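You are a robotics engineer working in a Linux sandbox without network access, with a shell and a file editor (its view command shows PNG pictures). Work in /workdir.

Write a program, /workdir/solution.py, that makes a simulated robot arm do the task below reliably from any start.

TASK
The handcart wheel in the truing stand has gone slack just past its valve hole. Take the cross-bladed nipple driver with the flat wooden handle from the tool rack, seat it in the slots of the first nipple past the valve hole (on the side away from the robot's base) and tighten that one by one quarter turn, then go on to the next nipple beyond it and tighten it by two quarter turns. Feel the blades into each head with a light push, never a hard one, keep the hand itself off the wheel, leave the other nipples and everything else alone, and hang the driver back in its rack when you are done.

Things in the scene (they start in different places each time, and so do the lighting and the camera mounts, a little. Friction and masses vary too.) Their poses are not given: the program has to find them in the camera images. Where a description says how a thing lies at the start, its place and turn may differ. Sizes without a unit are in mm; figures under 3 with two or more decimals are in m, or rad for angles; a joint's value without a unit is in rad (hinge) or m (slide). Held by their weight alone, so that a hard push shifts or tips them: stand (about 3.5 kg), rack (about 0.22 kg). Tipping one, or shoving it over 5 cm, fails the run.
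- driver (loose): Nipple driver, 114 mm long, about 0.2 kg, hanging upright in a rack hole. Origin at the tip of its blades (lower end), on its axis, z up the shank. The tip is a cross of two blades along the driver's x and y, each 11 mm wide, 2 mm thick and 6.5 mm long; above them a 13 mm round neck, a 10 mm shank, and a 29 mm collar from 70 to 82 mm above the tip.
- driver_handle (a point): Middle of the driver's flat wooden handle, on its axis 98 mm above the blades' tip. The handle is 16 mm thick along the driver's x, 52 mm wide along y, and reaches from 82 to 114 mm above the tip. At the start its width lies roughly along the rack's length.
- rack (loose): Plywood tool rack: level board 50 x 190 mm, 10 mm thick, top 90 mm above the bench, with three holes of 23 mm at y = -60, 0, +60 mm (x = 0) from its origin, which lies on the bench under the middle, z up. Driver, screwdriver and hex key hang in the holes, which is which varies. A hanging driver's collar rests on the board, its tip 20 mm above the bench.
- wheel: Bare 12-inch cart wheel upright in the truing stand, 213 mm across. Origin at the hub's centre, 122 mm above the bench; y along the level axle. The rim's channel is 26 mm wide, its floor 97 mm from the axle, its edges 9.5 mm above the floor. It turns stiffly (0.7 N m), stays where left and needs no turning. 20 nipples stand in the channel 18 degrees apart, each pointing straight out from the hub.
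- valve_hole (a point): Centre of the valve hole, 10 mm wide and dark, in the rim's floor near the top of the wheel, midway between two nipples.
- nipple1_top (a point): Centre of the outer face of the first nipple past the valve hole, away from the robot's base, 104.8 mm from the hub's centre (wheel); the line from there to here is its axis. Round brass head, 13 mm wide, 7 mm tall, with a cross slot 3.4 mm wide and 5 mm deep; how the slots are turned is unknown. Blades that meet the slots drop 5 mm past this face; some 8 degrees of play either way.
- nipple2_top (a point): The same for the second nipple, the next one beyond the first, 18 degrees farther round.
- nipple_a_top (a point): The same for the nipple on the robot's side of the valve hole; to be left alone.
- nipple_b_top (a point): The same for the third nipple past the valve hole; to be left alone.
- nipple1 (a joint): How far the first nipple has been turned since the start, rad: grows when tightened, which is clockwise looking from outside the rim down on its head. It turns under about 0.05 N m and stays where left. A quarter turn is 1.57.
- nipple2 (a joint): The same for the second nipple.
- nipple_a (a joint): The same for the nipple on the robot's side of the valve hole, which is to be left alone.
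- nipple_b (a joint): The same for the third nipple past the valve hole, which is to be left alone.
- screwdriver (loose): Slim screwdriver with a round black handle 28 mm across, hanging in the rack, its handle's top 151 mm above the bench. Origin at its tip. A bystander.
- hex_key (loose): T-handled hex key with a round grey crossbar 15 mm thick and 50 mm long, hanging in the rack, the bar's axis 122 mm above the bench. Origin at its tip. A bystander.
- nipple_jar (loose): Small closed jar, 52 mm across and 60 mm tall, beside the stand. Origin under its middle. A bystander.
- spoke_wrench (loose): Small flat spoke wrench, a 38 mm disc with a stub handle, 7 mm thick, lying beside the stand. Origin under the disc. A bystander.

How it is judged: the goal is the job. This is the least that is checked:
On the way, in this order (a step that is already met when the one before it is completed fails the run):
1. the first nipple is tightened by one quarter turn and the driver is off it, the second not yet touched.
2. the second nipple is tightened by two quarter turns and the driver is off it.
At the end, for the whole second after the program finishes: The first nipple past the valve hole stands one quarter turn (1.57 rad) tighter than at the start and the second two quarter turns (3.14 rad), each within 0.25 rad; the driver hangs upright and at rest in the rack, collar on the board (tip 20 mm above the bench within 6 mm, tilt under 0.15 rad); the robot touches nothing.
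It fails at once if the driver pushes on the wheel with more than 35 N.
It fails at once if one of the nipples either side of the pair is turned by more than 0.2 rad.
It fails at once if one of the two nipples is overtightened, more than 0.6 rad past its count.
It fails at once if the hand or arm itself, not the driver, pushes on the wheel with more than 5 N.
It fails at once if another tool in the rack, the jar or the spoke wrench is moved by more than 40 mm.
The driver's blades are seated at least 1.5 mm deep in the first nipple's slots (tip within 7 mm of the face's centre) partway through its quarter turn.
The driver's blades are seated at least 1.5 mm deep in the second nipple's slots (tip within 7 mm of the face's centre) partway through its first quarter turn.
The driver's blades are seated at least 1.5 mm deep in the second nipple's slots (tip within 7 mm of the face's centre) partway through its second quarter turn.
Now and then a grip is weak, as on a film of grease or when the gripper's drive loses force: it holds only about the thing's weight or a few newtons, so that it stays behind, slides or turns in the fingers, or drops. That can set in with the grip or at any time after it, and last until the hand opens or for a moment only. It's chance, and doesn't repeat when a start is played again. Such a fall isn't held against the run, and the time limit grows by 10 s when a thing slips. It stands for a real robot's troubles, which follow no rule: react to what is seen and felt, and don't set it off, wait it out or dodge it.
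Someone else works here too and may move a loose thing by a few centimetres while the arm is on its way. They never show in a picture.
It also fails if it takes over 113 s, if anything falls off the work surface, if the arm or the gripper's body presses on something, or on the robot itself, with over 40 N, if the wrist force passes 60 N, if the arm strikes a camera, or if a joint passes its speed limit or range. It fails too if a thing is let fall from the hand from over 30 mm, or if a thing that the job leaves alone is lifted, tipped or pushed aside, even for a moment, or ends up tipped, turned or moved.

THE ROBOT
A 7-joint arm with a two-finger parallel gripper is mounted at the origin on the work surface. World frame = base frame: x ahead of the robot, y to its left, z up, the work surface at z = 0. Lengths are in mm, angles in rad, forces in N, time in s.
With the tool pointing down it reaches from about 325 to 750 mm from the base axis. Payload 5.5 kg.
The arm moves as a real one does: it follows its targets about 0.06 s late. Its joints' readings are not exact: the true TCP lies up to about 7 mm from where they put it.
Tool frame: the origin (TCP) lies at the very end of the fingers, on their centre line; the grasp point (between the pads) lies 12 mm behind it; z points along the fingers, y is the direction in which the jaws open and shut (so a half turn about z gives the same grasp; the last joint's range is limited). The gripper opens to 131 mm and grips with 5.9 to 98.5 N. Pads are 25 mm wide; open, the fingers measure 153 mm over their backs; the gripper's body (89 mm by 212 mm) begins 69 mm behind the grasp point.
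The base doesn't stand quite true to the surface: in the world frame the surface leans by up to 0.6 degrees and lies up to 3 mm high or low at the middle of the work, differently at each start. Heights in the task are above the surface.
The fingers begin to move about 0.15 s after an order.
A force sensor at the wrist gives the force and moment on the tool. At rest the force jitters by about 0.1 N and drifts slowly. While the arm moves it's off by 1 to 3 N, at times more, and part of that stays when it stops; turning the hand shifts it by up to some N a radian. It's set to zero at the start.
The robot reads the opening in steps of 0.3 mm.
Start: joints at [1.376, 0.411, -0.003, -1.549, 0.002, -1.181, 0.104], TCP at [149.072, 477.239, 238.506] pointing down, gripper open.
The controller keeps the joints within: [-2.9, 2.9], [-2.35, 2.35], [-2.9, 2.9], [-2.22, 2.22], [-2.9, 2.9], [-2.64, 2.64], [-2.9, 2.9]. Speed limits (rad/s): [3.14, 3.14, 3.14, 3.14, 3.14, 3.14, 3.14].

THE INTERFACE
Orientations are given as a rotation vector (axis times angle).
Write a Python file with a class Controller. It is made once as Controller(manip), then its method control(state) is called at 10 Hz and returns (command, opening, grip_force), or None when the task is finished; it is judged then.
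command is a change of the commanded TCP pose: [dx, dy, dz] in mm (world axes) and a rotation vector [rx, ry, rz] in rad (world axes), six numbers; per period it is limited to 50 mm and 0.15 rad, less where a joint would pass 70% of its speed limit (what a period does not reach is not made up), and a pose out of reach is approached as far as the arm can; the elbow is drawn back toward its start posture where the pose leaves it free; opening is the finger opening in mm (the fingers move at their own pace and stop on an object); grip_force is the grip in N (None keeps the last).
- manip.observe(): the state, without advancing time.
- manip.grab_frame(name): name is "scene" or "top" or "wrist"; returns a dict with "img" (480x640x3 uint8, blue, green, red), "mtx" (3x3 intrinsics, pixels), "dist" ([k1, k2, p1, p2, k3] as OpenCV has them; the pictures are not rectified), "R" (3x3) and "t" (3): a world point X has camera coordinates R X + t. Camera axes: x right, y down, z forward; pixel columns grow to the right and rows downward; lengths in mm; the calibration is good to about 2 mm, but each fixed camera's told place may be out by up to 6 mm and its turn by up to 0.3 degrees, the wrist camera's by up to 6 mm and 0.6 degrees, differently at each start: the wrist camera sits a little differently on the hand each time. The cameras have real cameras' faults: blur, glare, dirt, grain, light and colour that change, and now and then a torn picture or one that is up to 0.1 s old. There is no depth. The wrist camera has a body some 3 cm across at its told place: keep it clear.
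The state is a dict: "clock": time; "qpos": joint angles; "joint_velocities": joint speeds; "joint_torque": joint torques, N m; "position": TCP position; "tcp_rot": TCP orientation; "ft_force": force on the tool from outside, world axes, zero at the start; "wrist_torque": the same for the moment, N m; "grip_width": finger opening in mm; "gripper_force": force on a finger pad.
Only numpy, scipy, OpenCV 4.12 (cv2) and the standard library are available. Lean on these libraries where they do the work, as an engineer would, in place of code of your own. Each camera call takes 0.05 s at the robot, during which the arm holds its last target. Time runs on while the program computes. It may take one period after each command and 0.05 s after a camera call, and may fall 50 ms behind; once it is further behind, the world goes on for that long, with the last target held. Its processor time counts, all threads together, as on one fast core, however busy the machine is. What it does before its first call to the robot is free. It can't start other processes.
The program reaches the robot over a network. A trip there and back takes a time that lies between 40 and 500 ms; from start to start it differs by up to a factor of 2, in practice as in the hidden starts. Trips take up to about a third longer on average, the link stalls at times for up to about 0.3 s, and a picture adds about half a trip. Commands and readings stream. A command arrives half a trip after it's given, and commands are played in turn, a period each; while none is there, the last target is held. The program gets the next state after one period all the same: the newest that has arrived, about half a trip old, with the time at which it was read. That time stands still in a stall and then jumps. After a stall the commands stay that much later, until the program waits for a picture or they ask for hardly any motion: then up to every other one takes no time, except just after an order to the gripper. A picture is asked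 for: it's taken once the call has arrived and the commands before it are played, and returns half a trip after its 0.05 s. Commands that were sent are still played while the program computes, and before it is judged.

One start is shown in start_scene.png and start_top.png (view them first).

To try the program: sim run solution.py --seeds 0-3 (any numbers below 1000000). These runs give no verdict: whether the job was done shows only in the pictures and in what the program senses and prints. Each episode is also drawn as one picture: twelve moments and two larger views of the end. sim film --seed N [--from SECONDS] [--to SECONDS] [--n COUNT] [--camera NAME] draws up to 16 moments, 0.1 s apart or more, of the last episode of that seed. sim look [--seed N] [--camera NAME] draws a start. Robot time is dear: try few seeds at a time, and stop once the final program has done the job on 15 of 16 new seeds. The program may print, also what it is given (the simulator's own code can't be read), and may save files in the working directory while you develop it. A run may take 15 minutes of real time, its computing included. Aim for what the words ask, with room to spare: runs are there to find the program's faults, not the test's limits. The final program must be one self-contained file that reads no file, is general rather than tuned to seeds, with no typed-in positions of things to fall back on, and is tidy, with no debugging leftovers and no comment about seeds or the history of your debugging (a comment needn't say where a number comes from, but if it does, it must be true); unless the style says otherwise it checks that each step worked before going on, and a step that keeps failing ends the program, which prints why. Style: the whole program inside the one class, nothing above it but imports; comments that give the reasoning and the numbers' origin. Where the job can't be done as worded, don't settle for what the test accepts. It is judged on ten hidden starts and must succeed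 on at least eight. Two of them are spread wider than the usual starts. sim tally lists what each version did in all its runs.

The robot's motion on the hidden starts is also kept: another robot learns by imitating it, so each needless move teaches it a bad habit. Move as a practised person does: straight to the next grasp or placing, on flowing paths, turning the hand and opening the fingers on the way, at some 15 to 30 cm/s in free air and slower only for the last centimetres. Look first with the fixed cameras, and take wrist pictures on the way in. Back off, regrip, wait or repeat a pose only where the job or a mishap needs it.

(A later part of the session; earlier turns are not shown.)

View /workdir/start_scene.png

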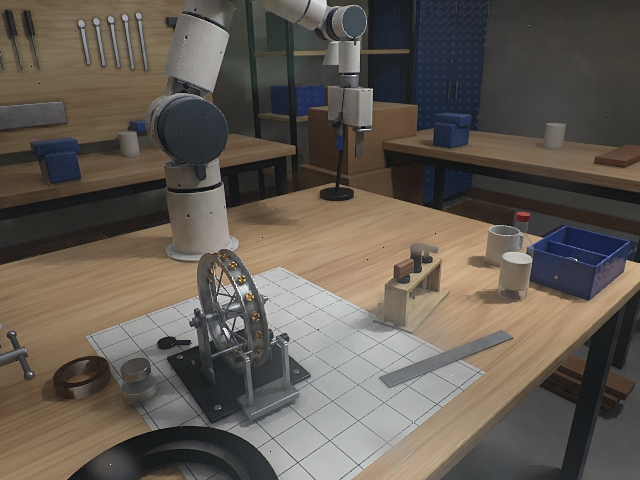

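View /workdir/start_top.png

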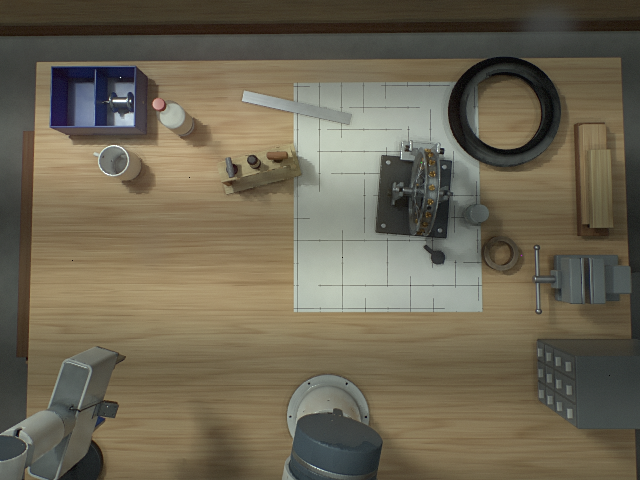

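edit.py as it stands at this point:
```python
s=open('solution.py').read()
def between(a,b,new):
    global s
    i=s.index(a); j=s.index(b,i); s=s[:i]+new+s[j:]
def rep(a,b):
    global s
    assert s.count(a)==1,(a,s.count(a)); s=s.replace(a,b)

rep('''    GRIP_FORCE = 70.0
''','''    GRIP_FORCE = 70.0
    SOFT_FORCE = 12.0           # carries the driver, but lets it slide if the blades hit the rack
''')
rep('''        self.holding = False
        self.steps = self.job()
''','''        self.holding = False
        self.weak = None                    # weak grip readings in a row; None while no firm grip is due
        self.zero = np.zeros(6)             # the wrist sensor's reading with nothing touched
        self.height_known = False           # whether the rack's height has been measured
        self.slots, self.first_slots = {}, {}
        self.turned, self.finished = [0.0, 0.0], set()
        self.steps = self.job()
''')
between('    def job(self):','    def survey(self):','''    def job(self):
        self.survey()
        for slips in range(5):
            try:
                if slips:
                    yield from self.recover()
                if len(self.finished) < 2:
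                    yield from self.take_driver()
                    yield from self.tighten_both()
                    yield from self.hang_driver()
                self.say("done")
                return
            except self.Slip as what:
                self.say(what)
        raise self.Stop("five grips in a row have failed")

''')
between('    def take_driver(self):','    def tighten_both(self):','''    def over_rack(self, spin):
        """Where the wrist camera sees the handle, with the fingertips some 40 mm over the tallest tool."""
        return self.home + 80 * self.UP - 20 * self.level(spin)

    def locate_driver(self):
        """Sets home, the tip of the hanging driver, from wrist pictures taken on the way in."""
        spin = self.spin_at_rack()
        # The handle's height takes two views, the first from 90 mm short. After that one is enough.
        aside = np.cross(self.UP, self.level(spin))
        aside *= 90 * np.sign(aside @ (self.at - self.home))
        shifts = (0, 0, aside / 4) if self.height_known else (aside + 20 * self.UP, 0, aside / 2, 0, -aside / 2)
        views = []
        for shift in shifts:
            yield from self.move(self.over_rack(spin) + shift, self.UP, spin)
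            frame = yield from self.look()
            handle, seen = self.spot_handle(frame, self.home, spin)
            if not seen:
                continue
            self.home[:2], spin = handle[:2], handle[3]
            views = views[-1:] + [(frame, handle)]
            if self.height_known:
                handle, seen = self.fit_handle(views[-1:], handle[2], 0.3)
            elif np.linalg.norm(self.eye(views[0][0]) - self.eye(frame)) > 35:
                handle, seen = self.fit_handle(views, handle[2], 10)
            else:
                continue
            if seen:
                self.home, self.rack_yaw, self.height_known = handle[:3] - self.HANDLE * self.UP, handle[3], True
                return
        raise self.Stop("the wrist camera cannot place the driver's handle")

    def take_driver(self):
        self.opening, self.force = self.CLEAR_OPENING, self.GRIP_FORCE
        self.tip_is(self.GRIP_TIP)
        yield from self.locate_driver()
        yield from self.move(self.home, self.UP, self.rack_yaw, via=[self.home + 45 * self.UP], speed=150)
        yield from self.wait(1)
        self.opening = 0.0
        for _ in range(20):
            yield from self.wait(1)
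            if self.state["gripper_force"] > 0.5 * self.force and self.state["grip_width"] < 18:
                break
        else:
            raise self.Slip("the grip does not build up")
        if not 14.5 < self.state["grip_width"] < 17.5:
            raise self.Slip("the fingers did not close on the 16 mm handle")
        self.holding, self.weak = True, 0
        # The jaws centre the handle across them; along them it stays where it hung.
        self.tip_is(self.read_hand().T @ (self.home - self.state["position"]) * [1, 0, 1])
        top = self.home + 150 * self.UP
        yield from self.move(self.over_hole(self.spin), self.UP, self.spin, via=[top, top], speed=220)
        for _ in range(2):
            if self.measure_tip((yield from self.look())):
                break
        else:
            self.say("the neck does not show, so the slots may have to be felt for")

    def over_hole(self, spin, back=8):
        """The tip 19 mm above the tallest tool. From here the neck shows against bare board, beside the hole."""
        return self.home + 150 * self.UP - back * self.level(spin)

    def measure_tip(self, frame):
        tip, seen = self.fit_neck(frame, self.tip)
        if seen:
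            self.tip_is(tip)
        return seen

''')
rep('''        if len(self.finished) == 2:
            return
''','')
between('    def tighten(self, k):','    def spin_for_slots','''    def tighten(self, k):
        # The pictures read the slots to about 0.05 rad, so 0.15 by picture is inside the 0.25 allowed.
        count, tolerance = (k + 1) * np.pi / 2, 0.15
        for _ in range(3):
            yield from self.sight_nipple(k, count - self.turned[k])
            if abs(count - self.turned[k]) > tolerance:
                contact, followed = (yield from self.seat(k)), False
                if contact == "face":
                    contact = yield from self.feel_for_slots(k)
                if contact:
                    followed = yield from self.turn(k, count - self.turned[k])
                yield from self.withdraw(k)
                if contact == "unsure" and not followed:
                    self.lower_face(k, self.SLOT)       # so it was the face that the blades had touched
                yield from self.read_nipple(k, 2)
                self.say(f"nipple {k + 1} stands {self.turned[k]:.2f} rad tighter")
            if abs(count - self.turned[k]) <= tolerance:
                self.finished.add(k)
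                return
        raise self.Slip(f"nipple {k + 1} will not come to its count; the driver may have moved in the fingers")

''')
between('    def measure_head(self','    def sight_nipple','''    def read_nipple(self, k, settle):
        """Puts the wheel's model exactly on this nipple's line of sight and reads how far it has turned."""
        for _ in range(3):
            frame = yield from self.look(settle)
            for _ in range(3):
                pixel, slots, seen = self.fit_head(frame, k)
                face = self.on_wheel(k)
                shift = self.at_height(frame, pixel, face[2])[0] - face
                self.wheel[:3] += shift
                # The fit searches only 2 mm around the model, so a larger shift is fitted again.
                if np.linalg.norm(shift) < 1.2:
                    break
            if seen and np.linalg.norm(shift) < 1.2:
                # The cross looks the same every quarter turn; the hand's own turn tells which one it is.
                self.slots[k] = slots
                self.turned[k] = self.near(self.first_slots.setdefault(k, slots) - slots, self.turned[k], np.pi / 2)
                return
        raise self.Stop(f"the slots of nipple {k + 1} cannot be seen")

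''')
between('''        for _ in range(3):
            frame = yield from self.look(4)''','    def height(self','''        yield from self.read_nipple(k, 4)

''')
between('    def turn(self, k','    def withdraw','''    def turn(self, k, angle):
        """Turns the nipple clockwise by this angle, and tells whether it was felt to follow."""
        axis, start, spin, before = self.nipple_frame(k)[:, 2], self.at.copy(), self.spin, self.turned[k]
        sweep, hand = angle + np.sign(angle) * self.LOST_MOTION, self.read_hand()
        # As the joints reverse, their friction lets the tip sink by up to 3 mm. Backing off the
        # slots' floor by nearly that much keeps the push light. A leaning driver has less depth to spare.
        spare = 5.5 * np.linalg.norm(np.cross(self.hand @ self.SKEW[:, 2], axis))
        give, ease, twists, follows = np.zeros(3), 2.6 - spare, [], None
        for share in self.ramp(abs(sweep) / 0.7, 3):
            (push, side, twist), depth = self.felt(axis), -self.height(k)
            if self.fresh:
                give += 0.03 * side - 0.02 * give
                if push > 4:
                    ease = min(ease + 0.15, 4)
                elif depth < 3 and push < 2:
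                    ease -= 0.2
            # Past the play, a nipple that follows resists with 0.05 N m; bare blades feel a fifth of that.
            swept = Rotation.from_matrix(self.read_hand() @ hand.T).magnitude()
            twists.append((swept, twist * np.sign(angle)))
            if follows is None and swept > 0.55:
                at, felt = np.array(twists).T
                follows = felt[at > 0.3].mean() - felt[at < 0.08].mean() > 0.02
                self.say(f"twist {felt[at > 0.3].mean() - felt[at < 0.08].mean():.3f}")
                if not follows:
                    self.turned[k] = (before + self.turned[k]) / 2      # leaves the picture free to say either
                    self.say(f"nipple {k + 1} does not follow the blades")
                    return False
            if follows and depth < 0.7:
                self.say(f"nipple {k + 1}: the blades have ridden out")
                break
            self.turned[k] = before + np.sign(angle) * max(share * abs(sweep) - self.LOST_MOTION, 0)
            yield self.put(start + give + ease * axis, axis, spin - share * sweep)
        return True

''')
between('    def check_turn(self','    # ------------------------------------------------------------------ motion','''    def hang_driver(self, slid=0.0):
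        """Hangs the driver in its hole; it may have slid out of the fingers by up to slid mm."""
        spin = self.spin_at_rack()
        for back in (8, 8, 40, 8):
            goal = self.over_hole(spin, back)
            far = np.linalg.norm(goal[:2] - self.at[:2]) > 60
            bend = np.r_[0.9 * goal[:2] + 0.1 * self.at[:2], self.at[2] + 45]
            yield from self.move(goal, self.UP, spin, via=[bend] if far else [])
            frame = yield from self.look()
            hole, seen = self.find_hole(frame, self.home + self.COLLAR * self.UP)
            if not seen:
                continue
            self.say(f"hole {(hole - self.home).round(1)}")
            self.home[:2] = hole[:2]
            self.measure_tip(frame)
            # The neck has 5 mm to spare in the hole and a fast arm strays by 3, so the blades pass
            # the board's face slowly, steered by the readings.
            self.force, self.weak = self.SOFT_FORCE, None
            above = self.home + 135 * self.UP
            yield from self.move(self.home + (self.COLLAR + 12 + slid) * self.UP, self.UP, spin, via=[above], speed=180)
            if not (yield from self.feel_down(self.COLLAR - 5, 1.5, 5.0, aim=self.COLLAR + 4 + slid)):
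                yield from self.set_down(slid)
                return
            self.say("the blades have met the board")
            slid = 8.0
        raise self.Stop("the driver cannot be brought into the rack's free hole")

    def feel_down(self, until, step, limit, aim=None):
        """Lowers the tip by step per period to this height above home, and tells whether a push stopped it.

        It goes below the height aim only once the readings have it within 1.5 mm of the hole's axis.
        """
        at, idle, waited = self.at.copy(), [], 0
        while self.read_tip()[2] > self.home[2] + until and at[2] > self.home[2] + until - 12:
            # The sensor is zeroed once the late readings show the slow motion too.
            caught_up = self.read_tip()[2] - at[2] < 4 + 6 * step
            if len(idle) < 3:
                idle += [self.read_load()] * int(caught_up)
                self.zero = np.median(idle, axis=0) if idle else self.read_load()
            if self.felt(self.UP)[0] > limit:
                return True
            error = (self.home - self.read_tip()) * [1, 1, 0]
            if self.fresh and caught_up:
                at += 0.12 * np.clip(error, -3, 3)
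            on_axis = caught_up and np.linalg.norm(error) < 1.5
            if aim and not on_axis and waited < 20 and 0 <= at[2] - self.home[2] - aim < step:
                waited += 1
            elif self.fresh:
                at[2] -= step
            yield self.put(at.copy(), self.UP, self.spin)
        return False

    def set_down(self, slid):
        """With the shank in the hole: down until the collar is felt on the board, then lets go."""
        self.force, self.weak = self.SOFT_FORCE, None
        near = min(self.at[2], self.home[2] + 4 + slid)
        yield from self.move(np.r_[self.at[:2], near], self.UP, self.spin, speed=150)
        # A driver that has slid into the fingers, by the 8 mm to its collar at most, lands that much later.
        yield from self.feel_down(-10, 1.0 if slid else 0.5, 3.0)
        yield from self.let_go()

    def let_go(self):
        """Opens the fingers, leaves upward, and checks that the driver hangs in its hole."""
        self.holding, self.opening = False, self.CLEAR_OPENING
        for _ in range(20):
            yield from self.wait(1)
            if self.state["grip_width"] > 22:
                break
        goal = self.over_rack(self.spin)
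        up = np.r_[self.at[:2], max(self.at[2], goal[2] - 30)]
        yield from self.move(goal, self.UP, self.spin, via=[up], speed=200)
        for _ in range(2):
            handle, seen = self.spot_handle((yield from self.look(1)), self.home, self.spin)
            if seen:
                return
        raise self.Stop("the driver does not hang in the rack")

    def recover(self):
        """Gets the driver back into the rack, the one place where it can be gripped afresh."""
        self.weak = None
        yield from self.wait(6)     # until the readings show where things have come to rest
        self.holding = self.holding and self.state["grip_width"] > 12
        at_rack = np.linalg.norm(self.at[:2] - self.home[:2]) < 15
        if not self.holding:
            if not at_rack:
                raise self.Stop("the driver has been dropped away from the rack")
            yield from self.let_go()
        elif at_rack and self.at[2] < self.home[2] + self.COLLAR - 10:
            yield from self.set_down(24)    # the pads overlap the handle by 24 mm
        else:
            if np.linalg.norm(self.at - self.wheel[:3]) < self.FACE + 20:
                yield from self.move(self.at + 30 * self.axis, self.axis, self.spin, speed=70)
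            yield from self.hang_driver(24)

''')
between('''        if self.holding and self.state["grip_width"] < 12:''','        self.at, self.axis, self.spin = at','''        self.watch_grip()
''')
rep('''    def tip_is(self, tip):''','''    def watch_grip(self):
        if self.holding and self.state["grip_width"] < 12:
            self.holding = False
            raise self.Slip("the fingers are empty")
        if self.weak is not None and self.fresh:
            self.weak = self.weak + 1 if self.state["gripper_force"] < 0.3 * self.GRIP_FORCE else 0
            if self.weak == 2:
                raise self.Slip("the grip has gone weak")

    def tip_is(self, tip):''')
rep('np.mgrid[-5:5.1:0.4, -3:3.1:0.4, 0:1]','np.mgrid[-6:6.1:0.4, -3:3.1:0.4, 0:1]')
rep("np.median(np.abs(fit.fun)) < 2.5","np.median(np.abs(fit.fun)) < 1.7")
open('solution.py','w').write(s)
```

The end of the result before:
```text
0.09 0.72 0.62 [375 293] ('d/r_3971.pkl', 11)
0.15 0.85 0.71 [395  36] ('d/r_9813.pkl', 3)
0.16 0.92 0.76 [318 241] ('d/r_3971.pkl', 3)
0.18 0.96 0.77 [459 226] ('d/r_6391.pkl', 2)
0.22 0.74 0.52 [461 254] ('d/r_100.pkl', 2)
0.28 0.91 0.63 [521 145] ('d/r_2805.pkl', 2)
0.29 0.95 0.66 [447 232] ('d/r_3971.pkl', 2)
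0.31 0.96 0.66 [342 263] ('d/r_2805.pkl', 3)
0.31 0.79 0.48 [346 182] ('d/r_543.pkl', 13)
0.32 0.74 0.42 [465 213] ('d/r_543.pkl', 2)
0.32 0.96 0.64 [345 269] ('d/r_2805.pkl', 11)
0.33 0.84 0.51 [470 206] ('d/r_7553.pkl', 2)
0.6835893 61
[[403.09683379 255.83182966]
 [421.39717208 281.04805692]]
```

```bash
cd /workdir && awk 'length>120{print FILENAME": "FNR}' solution.py; python3 -m pyflakes solution.py 2>/dev/null; sed -n 1,640p solution.py | head -c 29500
```

```text
solution.py: 166
import itertools

import cv2
import numpy as np
from scipy import ndimage
from scipy.optimize import least_squares
from scipy.spatial.transform import Rotation


class Controller:
    """Tightens two spoke nipples with the cross-bladed driver and hangs it back.

    The blades have only 0.7 mm to spare in the slots, far less than the arm or the told camera
    poses are good for. So the wrist camera is made to see both the driver's neck and the nipple,
    and the arm is trusted only for the last two centimetres between them.

    The job is one generator that yields a command per period. A pose is the place of the
    driver's tip (held or not), the hand's axis (fingers to wrist) and its spin about that axis.
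    Units are mm, rad, N and s.
    """

    class Stop(Exception):
        """A step keeps failing: the program ends and says why."""

    class Slip(Exception):
        """The grip has failed: the driver goes back to the rack and is gripped again."""

    # From the task's description.
    UP = np.array([0.0, 0.0, 1.0])
    PITCH = np.radians(18)      # between nipples
    FACE = 104.8                # hub to a nipple's face
    SLOT = 5.0                  # depth of the slots
    HUB = 122.0                 # hub above the bench
    HANDLE = 98.0               # tip to the middle of the handle
    COLLAR = 70.0               # tip to the underside of the collar
    HANGING = 20.0              # tip above the bench in the rack

    # Gripped squarely, the handle hides the tip from the wrist camera. With the pads near the
    # camera's end of the handle and the hand 4 degrees askew, half of the neck shows. The
    # fingertips end 90 mm above the tip, 8 mm short of the collar.
    SKEW = np.radians(4)
    GRIP_TIP = np.array([-4.0, 0.0, 90.0])
    GRIP_FORCE = 70.0
    CLEAR_OPENING = 50.0        # 17 mm beside each face of the handle

    # From a fit of the arm's links to its joint readings: the shoulder's height, the wrist's
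    # place behind the TCP, and how far apart they can be before the elbow has to swing out.
    SHOULDER = np.array([0.0, 0.0, 355.0])
    WRIST = -384.0
    STRETCH = 792.0

    # The hand turns this much before the nipple follows: the 8 degrees of play plus wind-up,
    # measured by comparing the slots before and after a turn.
    LOST_MOTION = np.radians(12)

    def __init__(self, manip):
        self.manip = manip
        self.state = None
        self.fresh = True                   # False while a stalled link repeats the last state
        self.opening = self.CLEAR_OPENING
        self.tip = self.GRIP_TIP.copy()     # the driver's tip in the tool frame
        self.skew = self.SKEW               # the driver's tilt in the hand, tip toward the camera
        self.holding = False
        self.weak = None                    # weak readings of this grip; None while no firm grip is due
        self.hangs_true = False             # whether the driver was seen to hang upright when let go
        self.zero = np.zeros(6)             # the wrist sensor's reading with nothing touched
        self.height_known = False           # whether the rack's height has been measured
        self.neck_views = []                # the latest wrist pictures taken with this grip
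        self.slots, self.first_slots = {}, {}
        self.turned, self.finished = [0.0, 0.0], set()
        self.steps = self.job()

    def control(self, state):
        self.fresh = self.state is None or state["clock"] > self.state["clock"]
        self.state = state
        try:
            return next(self.steps), self.opening, self.GRIP_FORCE
        except StopIteration:
            return None
        except self.Stop as reason:
            print("Stopped:", reason)
            return None

    def say(self, text):
        print(f"{self.state['clock']:5.1f} s  {text}")

    # ------------------------------------------------------------------ the job

    def job(self):
        self.survey()
        slipped = False
        for _ in range(5):
            try:
                if slipped:
                    yield from self.recover()
                if len(self.finished) < 2 or not self.hangs_true:
                    yield from self.take_driver()
                    if len(self.finished) < 2:
                        yield from self.tighten_both()
                    yield from self.hang_driver()
                if self.hangs_true:
                    self.say("done")
                    return
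                slipped = False
            except self.Slip as what:
                self.say(what)
                slipped = True
        raise self.Stop("five grips in a row have gone wrong")

    def survey(self):
        """Rough places from the top camera; the wrist camera's true mount from the fingers."""
        for _ in range(3):
            frame = self.manip.grab_frame("top")
            self.wheel, wheel_seen = self.find_wheel(frame)
            self.home, self.rack_yaw, driver_seen = self.find_driver(frame)
            if wheel_seen and driver_seen:
                break
        else:
            raise self.Stop("the top camera shows no wheel or no driver")
        for _ in range(3):
            frame = self.manip.grab_frame("wrist")
            state = self.manip.observe()
            if self.calibrate(frame, state):
                break
        else:
            raise self.Stop("the wrist camera does not show the fingers")
        self.tcp, self.hand = state["position"].copy(), Rotation.from_rotvec(state["tcp_rot"]).as_matrix()
        self.at, self.axis = self.tcp + self.hand @ self.tip, -self.hand[:, 2]
        self.spin = self.spin_towards(self.axis, self.hand[:, 0])

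    def over_rack(self, spin):
        """Where the wrist camera sees the handle, with the fingertips some 40 mm over the tallest tool."""
        return self.home + 80 * self.UP - 20 * self.level(spin)

    def locate_driver(self):
        """Sets home, the tip of the hanging driver, from wrist pictures taken on the way in."""
        spin = self.spin_at_rack()
        # The handle's height takes two views, the first from 90 mm short. After that one is enough.
        aside = np.cross(self.UP, self.level(spin))
        aside *= 90 * np.sign(aside @ (self.at - self.home))
        shifts = (0, 0, aside / 4) if self.height_known else (aside + 20 * self.UP, 0, aside / 2, 0, -aside / 2)
        views = []
        for shift in shifts:
            yield from self.move(self.over_rack(spin) + shift, self.upright(spin), spin)
            frame = yield from self.look()
            handle, seen = self.spot_handle(frame, self.home, spin)
            if not seen:
                continue
            self.home[:2], spin = handle[:2], handle[3]
            views = views[-1:] + [(frame, handle)]
            if self.height_known:
                handle, seen = self.fit_handle(views[-1:], handle[2], 0.3)
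            elif np.linalg.norm(self.eye(views[0][0]) - self.eye(frame)) > 35:
                handle, seen = self.fit_handle(views, handle[2], 10)
            else:
                continue
            if seen:
                self.home, self.rack_yaw, self.height_known = handle[:3] - self.HANDLE * self.UP, handle[3], True
                return
        raise self.Stop("the wrist camera cannot place the driver's handle")

    def take_driver(self):
        self.opening, self.skew = self.CLEAR_OPENING, self.SKEW
        self.tip_is(self.GRIP_TIP)
        yield from self.locate_driver()
        yield from self.move(self.home, self.upright(self.rack_yaw), self.rack_yaw, via=[self.home + 45 * self.UP], speed=150)
        yield from self.wait(1)
        self.opening = 0.0
        for _ in range(20):
            yield from self.wait(1)
            if self.state["gripper_force"] > 0.5 * self.GRIP_FORCE and self.state["grip_width"] < 18:
                break
        else:
            raise self.Slip("the grip does not build up")
        if not 14.5 < self.state["grip_width"] < 17.5:
            raise self.Slip("the fingers did not close on the 16 mm handle")
        self.holding, self.weak = True, 0
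        # The jaws centre the handle across them; along them it stays where it hung.
        self.tip_is(self.read_hand().T @ (self.home - self.state["position"]) * [1, 0, 1])
        top = self.home + 150 * self.UP
        yield from self.move(self.over_hole(self.spin), self.upright(self.spin), self.spin, via=[top, top], speed=220)
        self.neck_views = []
        frame = yield from self.look()
        if self.has_swung(frame):
            raise self.Slip("the driver sits crooked in the fingers")
        self.measure_tip(frame)
        self.say("holding the driver")

    def over_hole(self, spin):
        """The tip 19 mm above the tallest tool. From here the neck shows against bare board, beside the hole."""
        return self.home + 150 * self.UP - 8 * self.level(spin)

    def measure_tip(self, frame):
        """Updates the tip's place in the hand with one more picture of the neck."""
        # A shadow or the grey rim may swallow part of the neck, but not the same part in every picture.
        self.neck_views = self.neck_views[-4:] + [frame]
        tip, score = self.fit_neck(self.neck_views, self.tip)
        if len(self.neck_views) > 1:
            newest, clarity = self.fit_neck([frame], self.tip)
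            if clarity > 0.35 and np.linalg.norm(newest - tip) > 1.5:
                self.say("the driver has shifted in the fingers")
                self.neck_views, tip, score = [frame], newest, clarity
        if score > (0.08 if len(self.neck_views) > 2 else 0.25):
            self.tip_is(tip)

    def has_swung(self, frame):
        """Whether the driver has swung about the pads; if so, its tilt is allowed for from now on."""
        # Ordinary grips scatter by 5 mm. Beyond 21 the round hole in the board could pass for the neck.
        tip, clarity = self.fit_neck([frame], self.GRIP_TIP, beyond=21)
        swing, lever = tip[0] - self.GRIP_TIP[0], self.GRIP_TIP[2] + 12     # to the middle of the pads
        if clarity < 0.35 or swing < 7:
            return False
        self.skew, self.neck_views = self.SKEW + np.arcsin(swing / lever), []
        self.tip_is([tip[0], tip[1], lever * np.cos(self.skew - self.SKEW) - 12])
        return True

    def tighten_both(self):
        # With the rim lying across the picture, six nipples and the valve hole are in view.
        across = self.wheel[3] + np.pi / 2
        goal = self.on_wheel(0.4, self.FACE + 40) - 22 * self.level(across)
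        bend = np.r_[0.9 * self.at[:2] + 0.1 * goal[:2], goal[2] + 20]
        yield from self.move(goal, self.nipple_frame(0.4)[:, 2], across, via=[bend])
        for _ in range(3):
            frame = yield from self.look()
            if self.fit_wheel(frame):
                break
        else:
            raise self.Stop("the wrist camera cannot place the nipples")
        self.neck_views.append(frame)
        self.slots = {k: self.fit_head(frame, k)[1] for k in (0, 1)}
        for k in (0, 1):
            if k not in self.finished:
                yield from self.tighten(k)

    def tighten(self, k):
        # The pictures read the slots to about 0.05 rad, so 0.15 by picture is inside the 0.25 allowed.
        count, tolerance = (k + 1) * np.pi / 2, 0.15
        for attempt in range(3):
            if not (yield from self.sight_nipple(k, count - self.turned[k], attempt > 0)):
                self.say(f"the slots of nipple {k + 1} do not show")
                continue
            if abs(count - self.turned[k]) > tolerance:
                contact, followed = (yield from self.seat(k)), False
                if contact == "face":
                    contact = yield from self.feel_for_slots(k)
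                if contact:
                    followed = yield from self.turn(k, count - self.turned[k])
                yield from self.withdraw(k)
                if contact == "unsure" and not followed:
                    self.lower_face(k, self.SLOT)       # so it was the face that the blades had touched
                proof = "picture" if (yield from self.read_nipple(k, 2)) else "feel alone"
                self.say(f"nipple {k + 1} stands {self.turned[k]:.2f} rad tighter, by {proof}")
            if abs(count - self.turned[k]) <= tolerance:
                self.finished.add(k)
                return
        raise self.Slip(f"nipple {k + 1} will not come to its count; the driver may have moved in the fingers")

    def spin_for_slots(self, k, around):
        """The spin nearest to around that lays the blades along the slots."""
        frame = self.nipple_frame(k)
        slot = frame[:, :2] @ [np.cos(self.slots[k]), np.sin(self.slots[k])]
        return self.near(self.spin_towards(frame[:, 2], slot), around, np.pi / 2)

    def read_nipple(self, k, settle):
        """Puts the wheel's model exactly on this nipple's line of sight and reads how far it has turned."""
        for _ in range(2):
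            frame = yield from self.look(settle)
            if self.measure_head(frame, k):
                self.measure_tip(frame)
                # The cross looks the same every quarter turn; the hand's own turn tells which one it is.
                if self.turned[k] == 0:
                    self.first_slots[k] = self.slots[k]
                self.turned[k] = self.near(self.first_slots[k] - self.slots[k], self.turned[k], np.pi / 2)
                return True
        return False

    def measure_head(self, frame, k):
        def shift_to(pixel, radius):
            point, axis, eye = self.on_wheel(k, radius), self.nipple_frame(k)[:, 2], self.eye(frame)
            ray = self.at_height(frame, pixel, point[2])[0] - eye
            shift = eye + ray * ((point - eye) @ axis) / (ray @ axis) - point
            self.wheel[:3] += shift
            return np.linalg.norm(shift)

        # From one hand pose to the next the model seems to move by up to 4 mm. The brass outline is
        # found that far off, the slots only within 2 mm.
        before = self.wheel.copy()
        shift_to(self.head_pixel(frame, self.yellowness(frame), self.wheel, k, 0.65), self.FACE - 3.5)
        outlined = self.wheel[:3].copy()
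        for _ in range(2):
            pixel, slots, seen = self.fit_head(frame, k)
            if shift_to(pixel, self.FACE) < 1.2 and seen and np.linalg.norm(self.wheel[:3] - outlined) < 2.5:
                self.slots[k] = slots
                return True
        self.wheel = before
        return False

    def sight_nipple(self, k, angle, anew):
        """Stops just short of the nipple, blades turned to its slots, and looks past the neck at it."""
        # The cross fits every quarter turn: take the nearest fit from which the last joint, which
        # runs against the spin, stays within 2.6 rad over the whole turn. A new try starts a
        # quarter turn back, so that glare which misled the last picture falls elsewhere.
        joint = self.state["qpos"][6]
        start = np.clip(joint - anew * np.pi / 2, -2.5 + np.pi / 4, 2.6 - np.pi / 4 - max(angle, 0) - self.LOST_MOTION)
        axis, spin = self.nipple_frame(k)[:, 2], self.spin_for_slots(k, self.spin + joint - start)
        goal = self.on_wheel(k, self.FACE + 13) - 15 * self.hand_frame(axis, spin)[:, 0]
        yield from self.move(goal, axis, spin, speed=120)
        return (yield from self.read_nipple(k, 4))

    def height(self, k):
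        """The tip's height above the nipple's face, by the arm's readings."""
        return (self.read_tip() - self.on_wheel(k)) @ self.nipple_frame(k)[:, 2]

    def lower_face(self, k, depth):
        """Touch has shown the face to be this much lower than thought; it stays on its line of sight."""
        self.wheel[:3] -= depth * self.sight

    def seat(self, k):
        """Lowers the blades until they touch, and tells what: the slots' "floor", the "face", or "unsure".

        A wall felt on the way down proves that the blades are inside. Without that the depth
        decides, and a deep touch is left for the twist in the turn to confirm.
        """
        axis, spin, centre = self.nipple_frame(k)[:, 2], self.spin_for_slots(k, self.spin), self.on_wheel(k)
        # Pictures give the nipple's distance only to a few mm. Coming down the line of sight, the
        # tip meets the centre of the face wherever on that line it is.
        self.sight = self.hand_for(centre, axis, spin) @ (self.mount[1] - self.tip)
        self.sight /= self.sight @ axis
        height, trim, waited, idle, inside = 7.0, np.zeros(3), 0, [], False
        yield from self.move(centre + height * self.sight, axis, spin, speed=80)
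        while height > -self.SLOT - 7:
            if len(idle) < 9:
                idle.append(self.read_load())
                self.zero = np.median(idle[-5:], axis=0)
            push, side, _ = self.felt(axis)
            if push > (2.5 if inside else 1.8):
                break
            # That line is 18 degrees off the axis, so in the slots it soon meets a wall.
            if not inside and len(idle) == 9 and np.linalg.norm(side) > 0.6 + 0.5 * abs(push):
                inside = True
                trim += 0.4 * (self.sight - axis) / np.linalg.norm(self.sight - axis)
            if self.fresh and inside:
                trim += 0.04 * side + 0.2 * (self.sight - axis)
                height -= 0.2
            elif self.fresh:
                # The joints' friction leaves the tip up to 2 mm off its target; the readings show that.
                error = centre + self.height(k) * self.sight - self.read_tip()
                trim += 0.1 * np.clip(error, -1.5, 1.5) * (len(idle) > 3)
                if 1.5 < height < 2.5 and np.linalg.norm(error) > 0.4 and waited < 15:
                    waited += 1
                else:
                    # At 2 mm/s the link's delay and the arm's 10 N/mm add up to a push of 10 N or so.
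                    height -= 0.3 if height > 4 else 0.2
            yield self.put(centre + height * self.sight + trim, axis, spin)
        else:
            self.say(f"nipple {k + 1}: nothing under the blades")
            return None
        height = self.height(k)
        contact = "floor" if inside else "face" if height > -2.5 else "unsure"
        self.say(f"nipple {k + 1}: touch at {height:.1f} mm, {contact}")
        self.lower_face(k, -height - self.SLOT * (contact != "face"))
        return contact

    def feel_for_slots(self, k):
        """Slides the blades on the face in a widening spiral, under a light push, until they drop in."""
        axis = self.nipple_frame(k)[:, 2]
        plane = self.hand_frame(axis, self.spin)[:, :2]
        start, spin, phase, radius = self.at.copy(), self.spin, 0.0, 0.0
        for _ in range(150):
            (push, side, _), depth = self.felt(axis), -self.height(k)
            if depth > 3 and push > 2.5:
                self.lower_face(k, depth - self.SLOT)
                self.say(f"nipple {k + 1}: the blades have dropped in")
                return "floor"
            if depth > self.SLOT + 3 or radius > 4 or push > 25:
                break
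            if self.fresh:
                if push < 3.5:
                    start -= 0.2 * axis
                else:
                    phase += 0.3 * (depth < 1.5)
                if depth > 1.5:
                    start += 0.04 * side
            radius = 0.75 * np.sqrt(phase)
            yield self.put(start + plane @ [np.cos(phase), np.sin(phase)] * radius, axis, spin)
        self.say(f"nipple {k + 1}: slots not found")
        return None

    def turn(self, k, angle):
        """Turns the nipple clockwise by this angle, and tells whether it was felt to follow."""
        axis, start, spin, before = self.nipple_frame(k)[:, 2], self.at.copy(), self.spin, self.turned[k]
        sweep, hand = angle + np.sign(angle) * self.LOST_MOTION, self.read_hand()
        # Every joint that reverses shifts the tip by its friction, up to 3 mm in all. So the hand
        # turns about its own axis, nearly by the last joint alone; the slots allow for the 4 degrees
        # of skew. It eases off the floor by little, because the tip may also jump 2 mm outward.
        give, ease, twists, follows = np.zeros(3), 0.5, [], None
        for share in self.ramp(abs(sweep) / 0.7, 3):
            (push, side, twist), depth = self.felt(axis), -self.height(k)
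            if self.fresh:
                give += 0.03 * side - 0.02 * give
                if push > 6:
                    ease = min(ease + 0.15, 4)
                elif depth < 3.5 and push < 2:
                    ease -= 0.2
            # Past the play, a nipple that follows resists with 0.05 N m; bare blades feel a fifth of that.
            swept = Rotation.from_matrix(self.read_hand() @ hand.T).magnitude()
            twists.append((swept, twist * np.sign(angle)))
            if follows is None and swept > 0.55:
                at, felt = np.array(twists).T
                follows = felt[at > 0.3].mean() - felt[at < 0.08].mean() > 0.02
                if not follows:
                    self.turned[k] = (before + self.turned[k]) / 2      # leaves the picture free to say either
                    self.say(f"nipple {k + 1} does not follow the blades")
                    return False
            if follows and depth < 0.7:
                self.say(f"nipple {k + 1}: the blades have ridden out")
                break
            self.turned[k] = before + np.sign(angle) * max(share * abs(sweep) - self.LOST_MOTION, 0)
            yield self.put(start + give + ease * axis, axis, spin - share * sweep)
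        return True

    def withdraw(self, k):
        """Straight out of the slots, then aside far enough for the camera to see the head."""
        axis = self.nipple_frame(k)[:, 2]
        clear = self.at + 22 * axis
        goal = self.on_wheel(k, self.FACE + 20) - 14 * self.hand_frame(axis, self.spin)[:, 0]
        yield from self.move(goal, axis, self.spin, via=[clear, clear], speed=70)

    def hang_driver(self, slid=0.0):
        """Hangs the driver in its hole; it may have slid out of the fingers by up to slid mm."""
        spin = self.spin_at_rack()
        for _ in range(4):
            goal = self.over_hole(spin)
            far = np.linalg.norm(goal[:2] - self.at[:2]) > 60
            bend = np.r_[0.9 * goal[:2] + 0.1 * self.at[:2], self.at[2] + 45]
            yield from self.move(goal, self.upright(spin), spin, via=[bend] if far else [])
            frame = yield from self.look()
            hole, seen = self.find_hole(frame, self.home + self.COLLAR * self.UP)
            if not seen:
                continue
            self.home[:2] = hole[:2]
            if self.skew != self.SKEW or not self.has_swung(frame):
                self.measure_tip(frame)
            # The neck has 5 mm to spare in the hole and a fast arm strays by 3, so blades and neck
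            # enter it steered by the readings, at 8 mm/s, from which a miss is stopped below 45 N.
            above, board = self.home + 135 * self.UP, self.home + self.COLLAR * self.UP
            yield from self.move(board + (9 + slid) * self.UP, self.upright(spin), spin, via=[above], speed=180)
            if not (yield from self.feel_down(self.COLLAR - 12, 0.8, 3.5, aim=self.COLLAR + 4 + slid)):
                break
            self.say("the blades have met the board")
        else:
            raise self.Stop("the driver cannot be brought into the rack's free hole")
        yield from self.move(np.r_[self.at[:2], self.home[2] + 3 + slid], self.upright(spin), spin, speed=150)
        # No lower than 5 mm past the pose it was gripped in: at 8 the fingertips could meet the collar.
        yield from self.feel_down(-5, 0.45 if slid else 0.3, 2.2)
        yield from self.let_go()

    def feel_down(self, until, step, limit, aim=None):
        """Lowers the tip by step per period to this height above home, and tells whether a push stopped it.

        It goes below the height aim only once the readings have it within 1.5 mm of the hole's axis.
        """
        at, idle, waited = self.at.copy(), [], 0
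        while at[2] > self.home[2] + until:
            # The sensor is zeroed once the late readings show the slow motion too.
            caught_up = self.read_tip()[2] - at[2] < 4 + 6 * step
            if len(idle) < 3:
                idle += [self.read_load()] * int(caught_up)
                self.zero = np.median(idle, axis=0) if idle else self.read_load()
            if self.felt(self.UP)[0] > limit:
                return True
            error = (self.home - self.read_tip()) * [1, 1, 0]
            if self.fresh and caught_up:
                at += 0.12 * np.clip(error, -3, 3)
            on_axis = caught_up and np.linalg.norm(error) < 1.5
            if aim and not on_axis and waited < 20 and 0 <= at[2] - self.home[2] - aim < step:
                waited += 1
            elif self.fresh:
                at[2] -= step
            yield self.put(at.copy(), self.upright(self.spin), self.spin)
        return False

    def let_go(self):
        """Opens the fingers, leaves upward, and checks that the driver hangs in its hole."""
        self.holding, self.weak, self.opening = False, None, self.CLEAR_OPENING
        for _ in range(20):
            yield from self.wait(1)
            if self.state["grip_width"] > 22:
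                break
        self.skew = self.SKEW
        self.tip_is(self.GRIP_TIP)
        goal = self.over_rack(self.spin)
        up = np.r_[self.at[:2], max(self.at[2], goal[2] - 30)]
        yield from self.move(goal, self.upright(self.spin), self.spin, via=[up], speed=200)
        for _ in range(2):
            handle, seen = self.spot_handle((yield from self.look(2)), self.home, self.spin)
            if seen:
                break
        else:
            raise self.Stop("the driver does not hang in the rack")
        # Upright, the handle is seen up to 5 mm off the hole; with the collar's edge sunk in it, 8 or more.
        self.hangs_true = np.linalg.norm(handle[:2] - self.home[:2]) < 7.5

    def recover(self):
        """Gets the driver back into the rack, the one place where it can be gripped afresh."""
        self.weak = None
        if self.holding:
            if np.linalg.norm(self.at - self.wheel[:3]) < self.FACE + 30:
                yield from self.move(self.at + 30 * self.axis, self.axis, self.spin, speed=100)
            yield from self.hang_driver(slid=22)    # a little more, and it would have left the pads
        elif np.linalg.norm(self.at[:2] - self.home[:2]) < 15:
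            yield from self.let_go()
        else:
            raise self.Stop("the driver has been dropped away from the rack")

    # ------------------------------------------------------------------ motion and touch

    @staticmethod
    def near(angle, to, period):
        return to + (angle - to + period / 2) % period - period / 2

    @staticmethod
    def level(yaw):
        return np.array([np.cos(yaw), np.sin(yaw), 0.0])

    def hand_frame(self, axis, spin):
        """The tool's axes for a pose. Pointing down, spin is the yaw of the handle's width."""
        swing = Rotation.from_quat(np.r_[np.cross(self.UP, axis), np.linalg.norm(axis) + axis[2]])
        return (swing * Rotation.from_euler("xz", [np.pi, spin])).as_matrix()

    def upright(self, spin):
        """The hand's axis that holds the driver upright."""
        return np.cos(self.skew) * self.UP + np.sin(self.skew) * self.level(spin)

    def spin_towards(self, axis, direction):
        x, y, _ = direction @ self.hand_frame(axis, 0.0)
        return -np.arctan2(y, x)

    def spin_at_rack(self):
        """Of the two ways round the handle, the nearer one that keeps the last joint in range."""
        bearing = np.arctan2(self.home[1], self.home[0])
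        spins = self.near(self.rack_yaw, self.spin, np.pi) + np.array([0, -np.pi, np.pi, -2 * np.pi, 2 * np.pi])
        return min(spins[np.abs(bearing - spins + 0.15) < 2.5], key=lambda s: abs(s - self.spin))

    def hand_for(self, at, axis, spin):
        """The hand's orientation for this driver pose, leant toward the base if the arm is too short."""
        hand = self.hand_frame(axis, spin)
        pivot = np.cross(at, self.UP)
        pivot /= np.linalg.norm(pivot)
        leans = np.linspace(0.5, 0, 26)
        wrists = at + Rotation.from_rotvec(leans[:, None] * pivot).apply(hand[:, 2] * (self.WRIST - self.tip[2]))
        lean = np.interp(self.STRETCH, np.linalg.norm(wrists - self.SHOULDER, axis=1), leans)
        return Rotation.from_rotvec(lean * pivot).as_matrix() @ hand

    def put(self, at, axis, spin):
        """The command that takes the driver to this pose."""
        self.watch_grip()
        self.at, self.axis, self.spin = at, axis, spin
        hand = self.hand_for(at, axis, spin)
        tcp = at - hand @ self.tip
        command = np.r_[tcp - self.tcp, Rotation.from_matrix(hand @ self.hand.T).as_rotvec()]
        self.tcp, self.hand = tcp, hand
        return command

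    def watch_grip(self):
        """Fingers well inside the handle's 16 mm are empty. Weak readings are counted for the next look."""
        if self.holding and self.state["grip_width"] < 12:
            self.holding = False
            raise self.Slip("the fingers are empty")
        if self.weak is not None and self.fresh and self.state["gripper_force"] < 0.3 * self.GRIP_FORCE:
            self.weak += 1

    def tip_is(self, tip):
        """A new belief about the tip's place
```

```bash
cd /workdir && cat > edit13.py <<'E'
exec(open('edit.py').read().split("rep('''    GRIP_FORCE")[0])
rep('''        yield from self.move(self.home, self.upright(self.rack_yaw), self.rack_yaw, via=[self.home + 45 * self.UP], speed=150)
''','''        spin = self.rack_yaw
        yield from self.move(self.home, self.upright(spin), spin, via=[self.home + 45 * self.UP], speed=150)
''')
rep("self.move(self.over_hole(self.spin), self.upright(self.spin), self.spin, via=[top, top]","self.move(self.over_hole(spin), self.upright(spin), spin, via=[top, top]")
rep('''        height, trim, waited, idle, inside = 7.0, np.zeros(3), 0, [], False
''','''        # The first face may be 5 mm nearer than it looks; touching it places the second to about 1 mm.
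        clearance = 2.0 if self.finished else 4.0
        height, trim, waited, idle, inside = clearance + 4.5, np.zeros(3), 0, [], False
''')
rep("if 1.5 < height < 2.5 and np","if abs(height - clearance) < 0.5 and np")
rep("height -= 0.3 if height > 4 else 0.2","height -= 0.3 if height > clearance + 2 else 0.2")
rep('"face" if height > -2.5 else','"face" if height > clearance - 4.5 else')
rep('''        self.say(f"nipple {k + 1}: slots not found")
''','''        self.say(f"nipple {k + 1}: slots not found")
        self.lower_face(k, -self.SLOT)      # perhaps they were in them all along; the next try will tell
''')
rep('''            # enter it steered by the readings, at 8 mm/s, from which a miss is stopped below 45 N.
''','''            # enter it steered by the readings. At 8 mm/s, with half a second's delay and the arm's
            # 10 N/mm, a miss would push with some 40 N, short of the wrist's limit of 60.
''')
rep("weak readings of this grip; None while no firm grip is due","weak readings of this grip; None while it is not watched")
open('solution.py','w').write(s)
E
python3 edit13.py; awk 'length>120{print FILENAME": "FNR}' solution.py; python3 mkdev.py; sim run solution.py --seeds 24-31 | grep -v drawn
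```

```text
seed 24: ran (60.35 s, 0.91 s of it while the program computed)
  peaks (forces smoothed over 0.04 s; joint_speed as a share of its limit): {'wrist_N': 17.27, 'joint_speed': 0.41}
  printed:
     11.4 s  holding the driver
     26.3 s  nipple 1: touch at -8.6 mm, floor
     30.4 s  nipple 1 stands 1.54 rad tighter, by picture
     39.9 s  nipple 2: touch at -4.9 mm, unsure
     46.2 s  nipple 2 stands 3.12 rad tighter, by picture
     58.5 s  done
seed 25: ran (50.37 s, 0.76 s of it while the program computed)
  peaks (forces smoothed over 0.04 s; joint_speed as a share of its limit): {'wrist_N': 12.37, 'joint_speed': 0.39}
  printed:
      8.8 s  holding the driver
     18.6 s  nipple 1: touch at -1.2 mm, unsure
     22.7 s  nipple 1 stands 1.59 rad tighter, by picture
     32.7 s  nipple 2: touch at -4.8 mm, floor
     39.0 s  nipple 2 stands 3.12 rad tighter, by picture
     48.7 s  done
seed 26: ran (54.86 s, 0.84 s of it while the program computed)
  peaks (forces smoothed over 0.04 s; joint_speed as a share of its limit): {'wrist_N': 15.57, 'joint_speed': 0.37}
  printed:
      8.3 s  holding the driver
     20.9 s  nipple 1: touch at -3.6 mm, floor
     25.0 s  nipple 1 stands 1.56 rad tighter, by picture
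     34.8 s  nipple 2: touch at -3.6 mm, floor
     41.1 s  nipple 2 stands 3.15 rad tighter, by picture
     53.0 s  done
seed 27: ran (51.15 s, 0.73 s of it while the program computed)
  peaks (forces smoothed over 0.04 s; joint_speed as a share of its limit): {'wrist_N': 15.62, 'joint_speed': 0.36}
  printed:
      8.3 s  holding the driver
     18.3 s  nipple 1: touch at -0.9 mm, unsure
     22.4 s  nipple 1 stands 1.57 rad tighter, by picture
     31.7 s  nipple 2: touch at -3.5 mm, floor
     38.1 s  nipple 2 stands 3.13 rad tighter, by picture
     49.4 s  done
seed 28: ran (9.11 s, 0.45 s of it while the program computed)
  peaks (forces smoothed over 0.04 s; joint_speed as a share of its limit): {'wrist_N': 1.94, 'joint_speed': 0.28}
  printed:
    Stopped: the wrist camera cannot place the driver's handle
seed 29: ran (49.29 s, 0.88 s of it while the program computed)
  peaks (forces smoothed over 0.04 s; joint_speed as a share of its limit): {'wrist_N': 14.39, 'joint_speed': 0.38}
  printed:
      8.5 s  holding the driver
     18.5 s  nipple 1: touch at -1.1 mm, unsure
     22.6 s  nipple 1 stands 1.56 rad tighter, by picture
     32.2 s  nipple 2: touch at -5.0 mm, unsure
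     38.5 s  nipple 2 stands 3.19 rad tighter, by picture
     47.6 s  done
seed 30: ran (54.01 s, 0.84 s of it while the program computed)
  peaks (forces smoothed over 0.04 s; joint_speed as a share of its limit): {'wrist_N': 15.99, 'joint_speed': 0.35}
  printed:
      9.2 s  holding the driver
     21.3 s  nipple 1: touch at -3.7 mm, floor
     25.4 s  nipple 1 stands 1.57 rad tighter, by picture
     34.9 s  nipple 2: touch at -4.4 mm, floor
     41.1 s  nipple 2 stands 3.16 rad tighter, by picture
     52.1 s  done
seed 31: ran (53.73 s, 0.73 s of it while the program computed)
  peaks (forces smoothed over 0.04 s; joint_speed as a share of its limit): {'wrist_N': 20.64, 'joint_speed': 0.43}
  printed:
      8.4 s  holding the driver
     20.7 s  nipple 1: touch at -3.9 mm, unsure
     24.8 s  nipple 1 stands 1.57 rad tighter, by picture
     31.9 s  nipple 2: touch at 0.7 mm, face
     34.3 s  nipple 2: the blades have dropped in
     40.6 s  nipple 2 stands 3.17 rad tighter, by picture
     51.9 s  done
8 run
```

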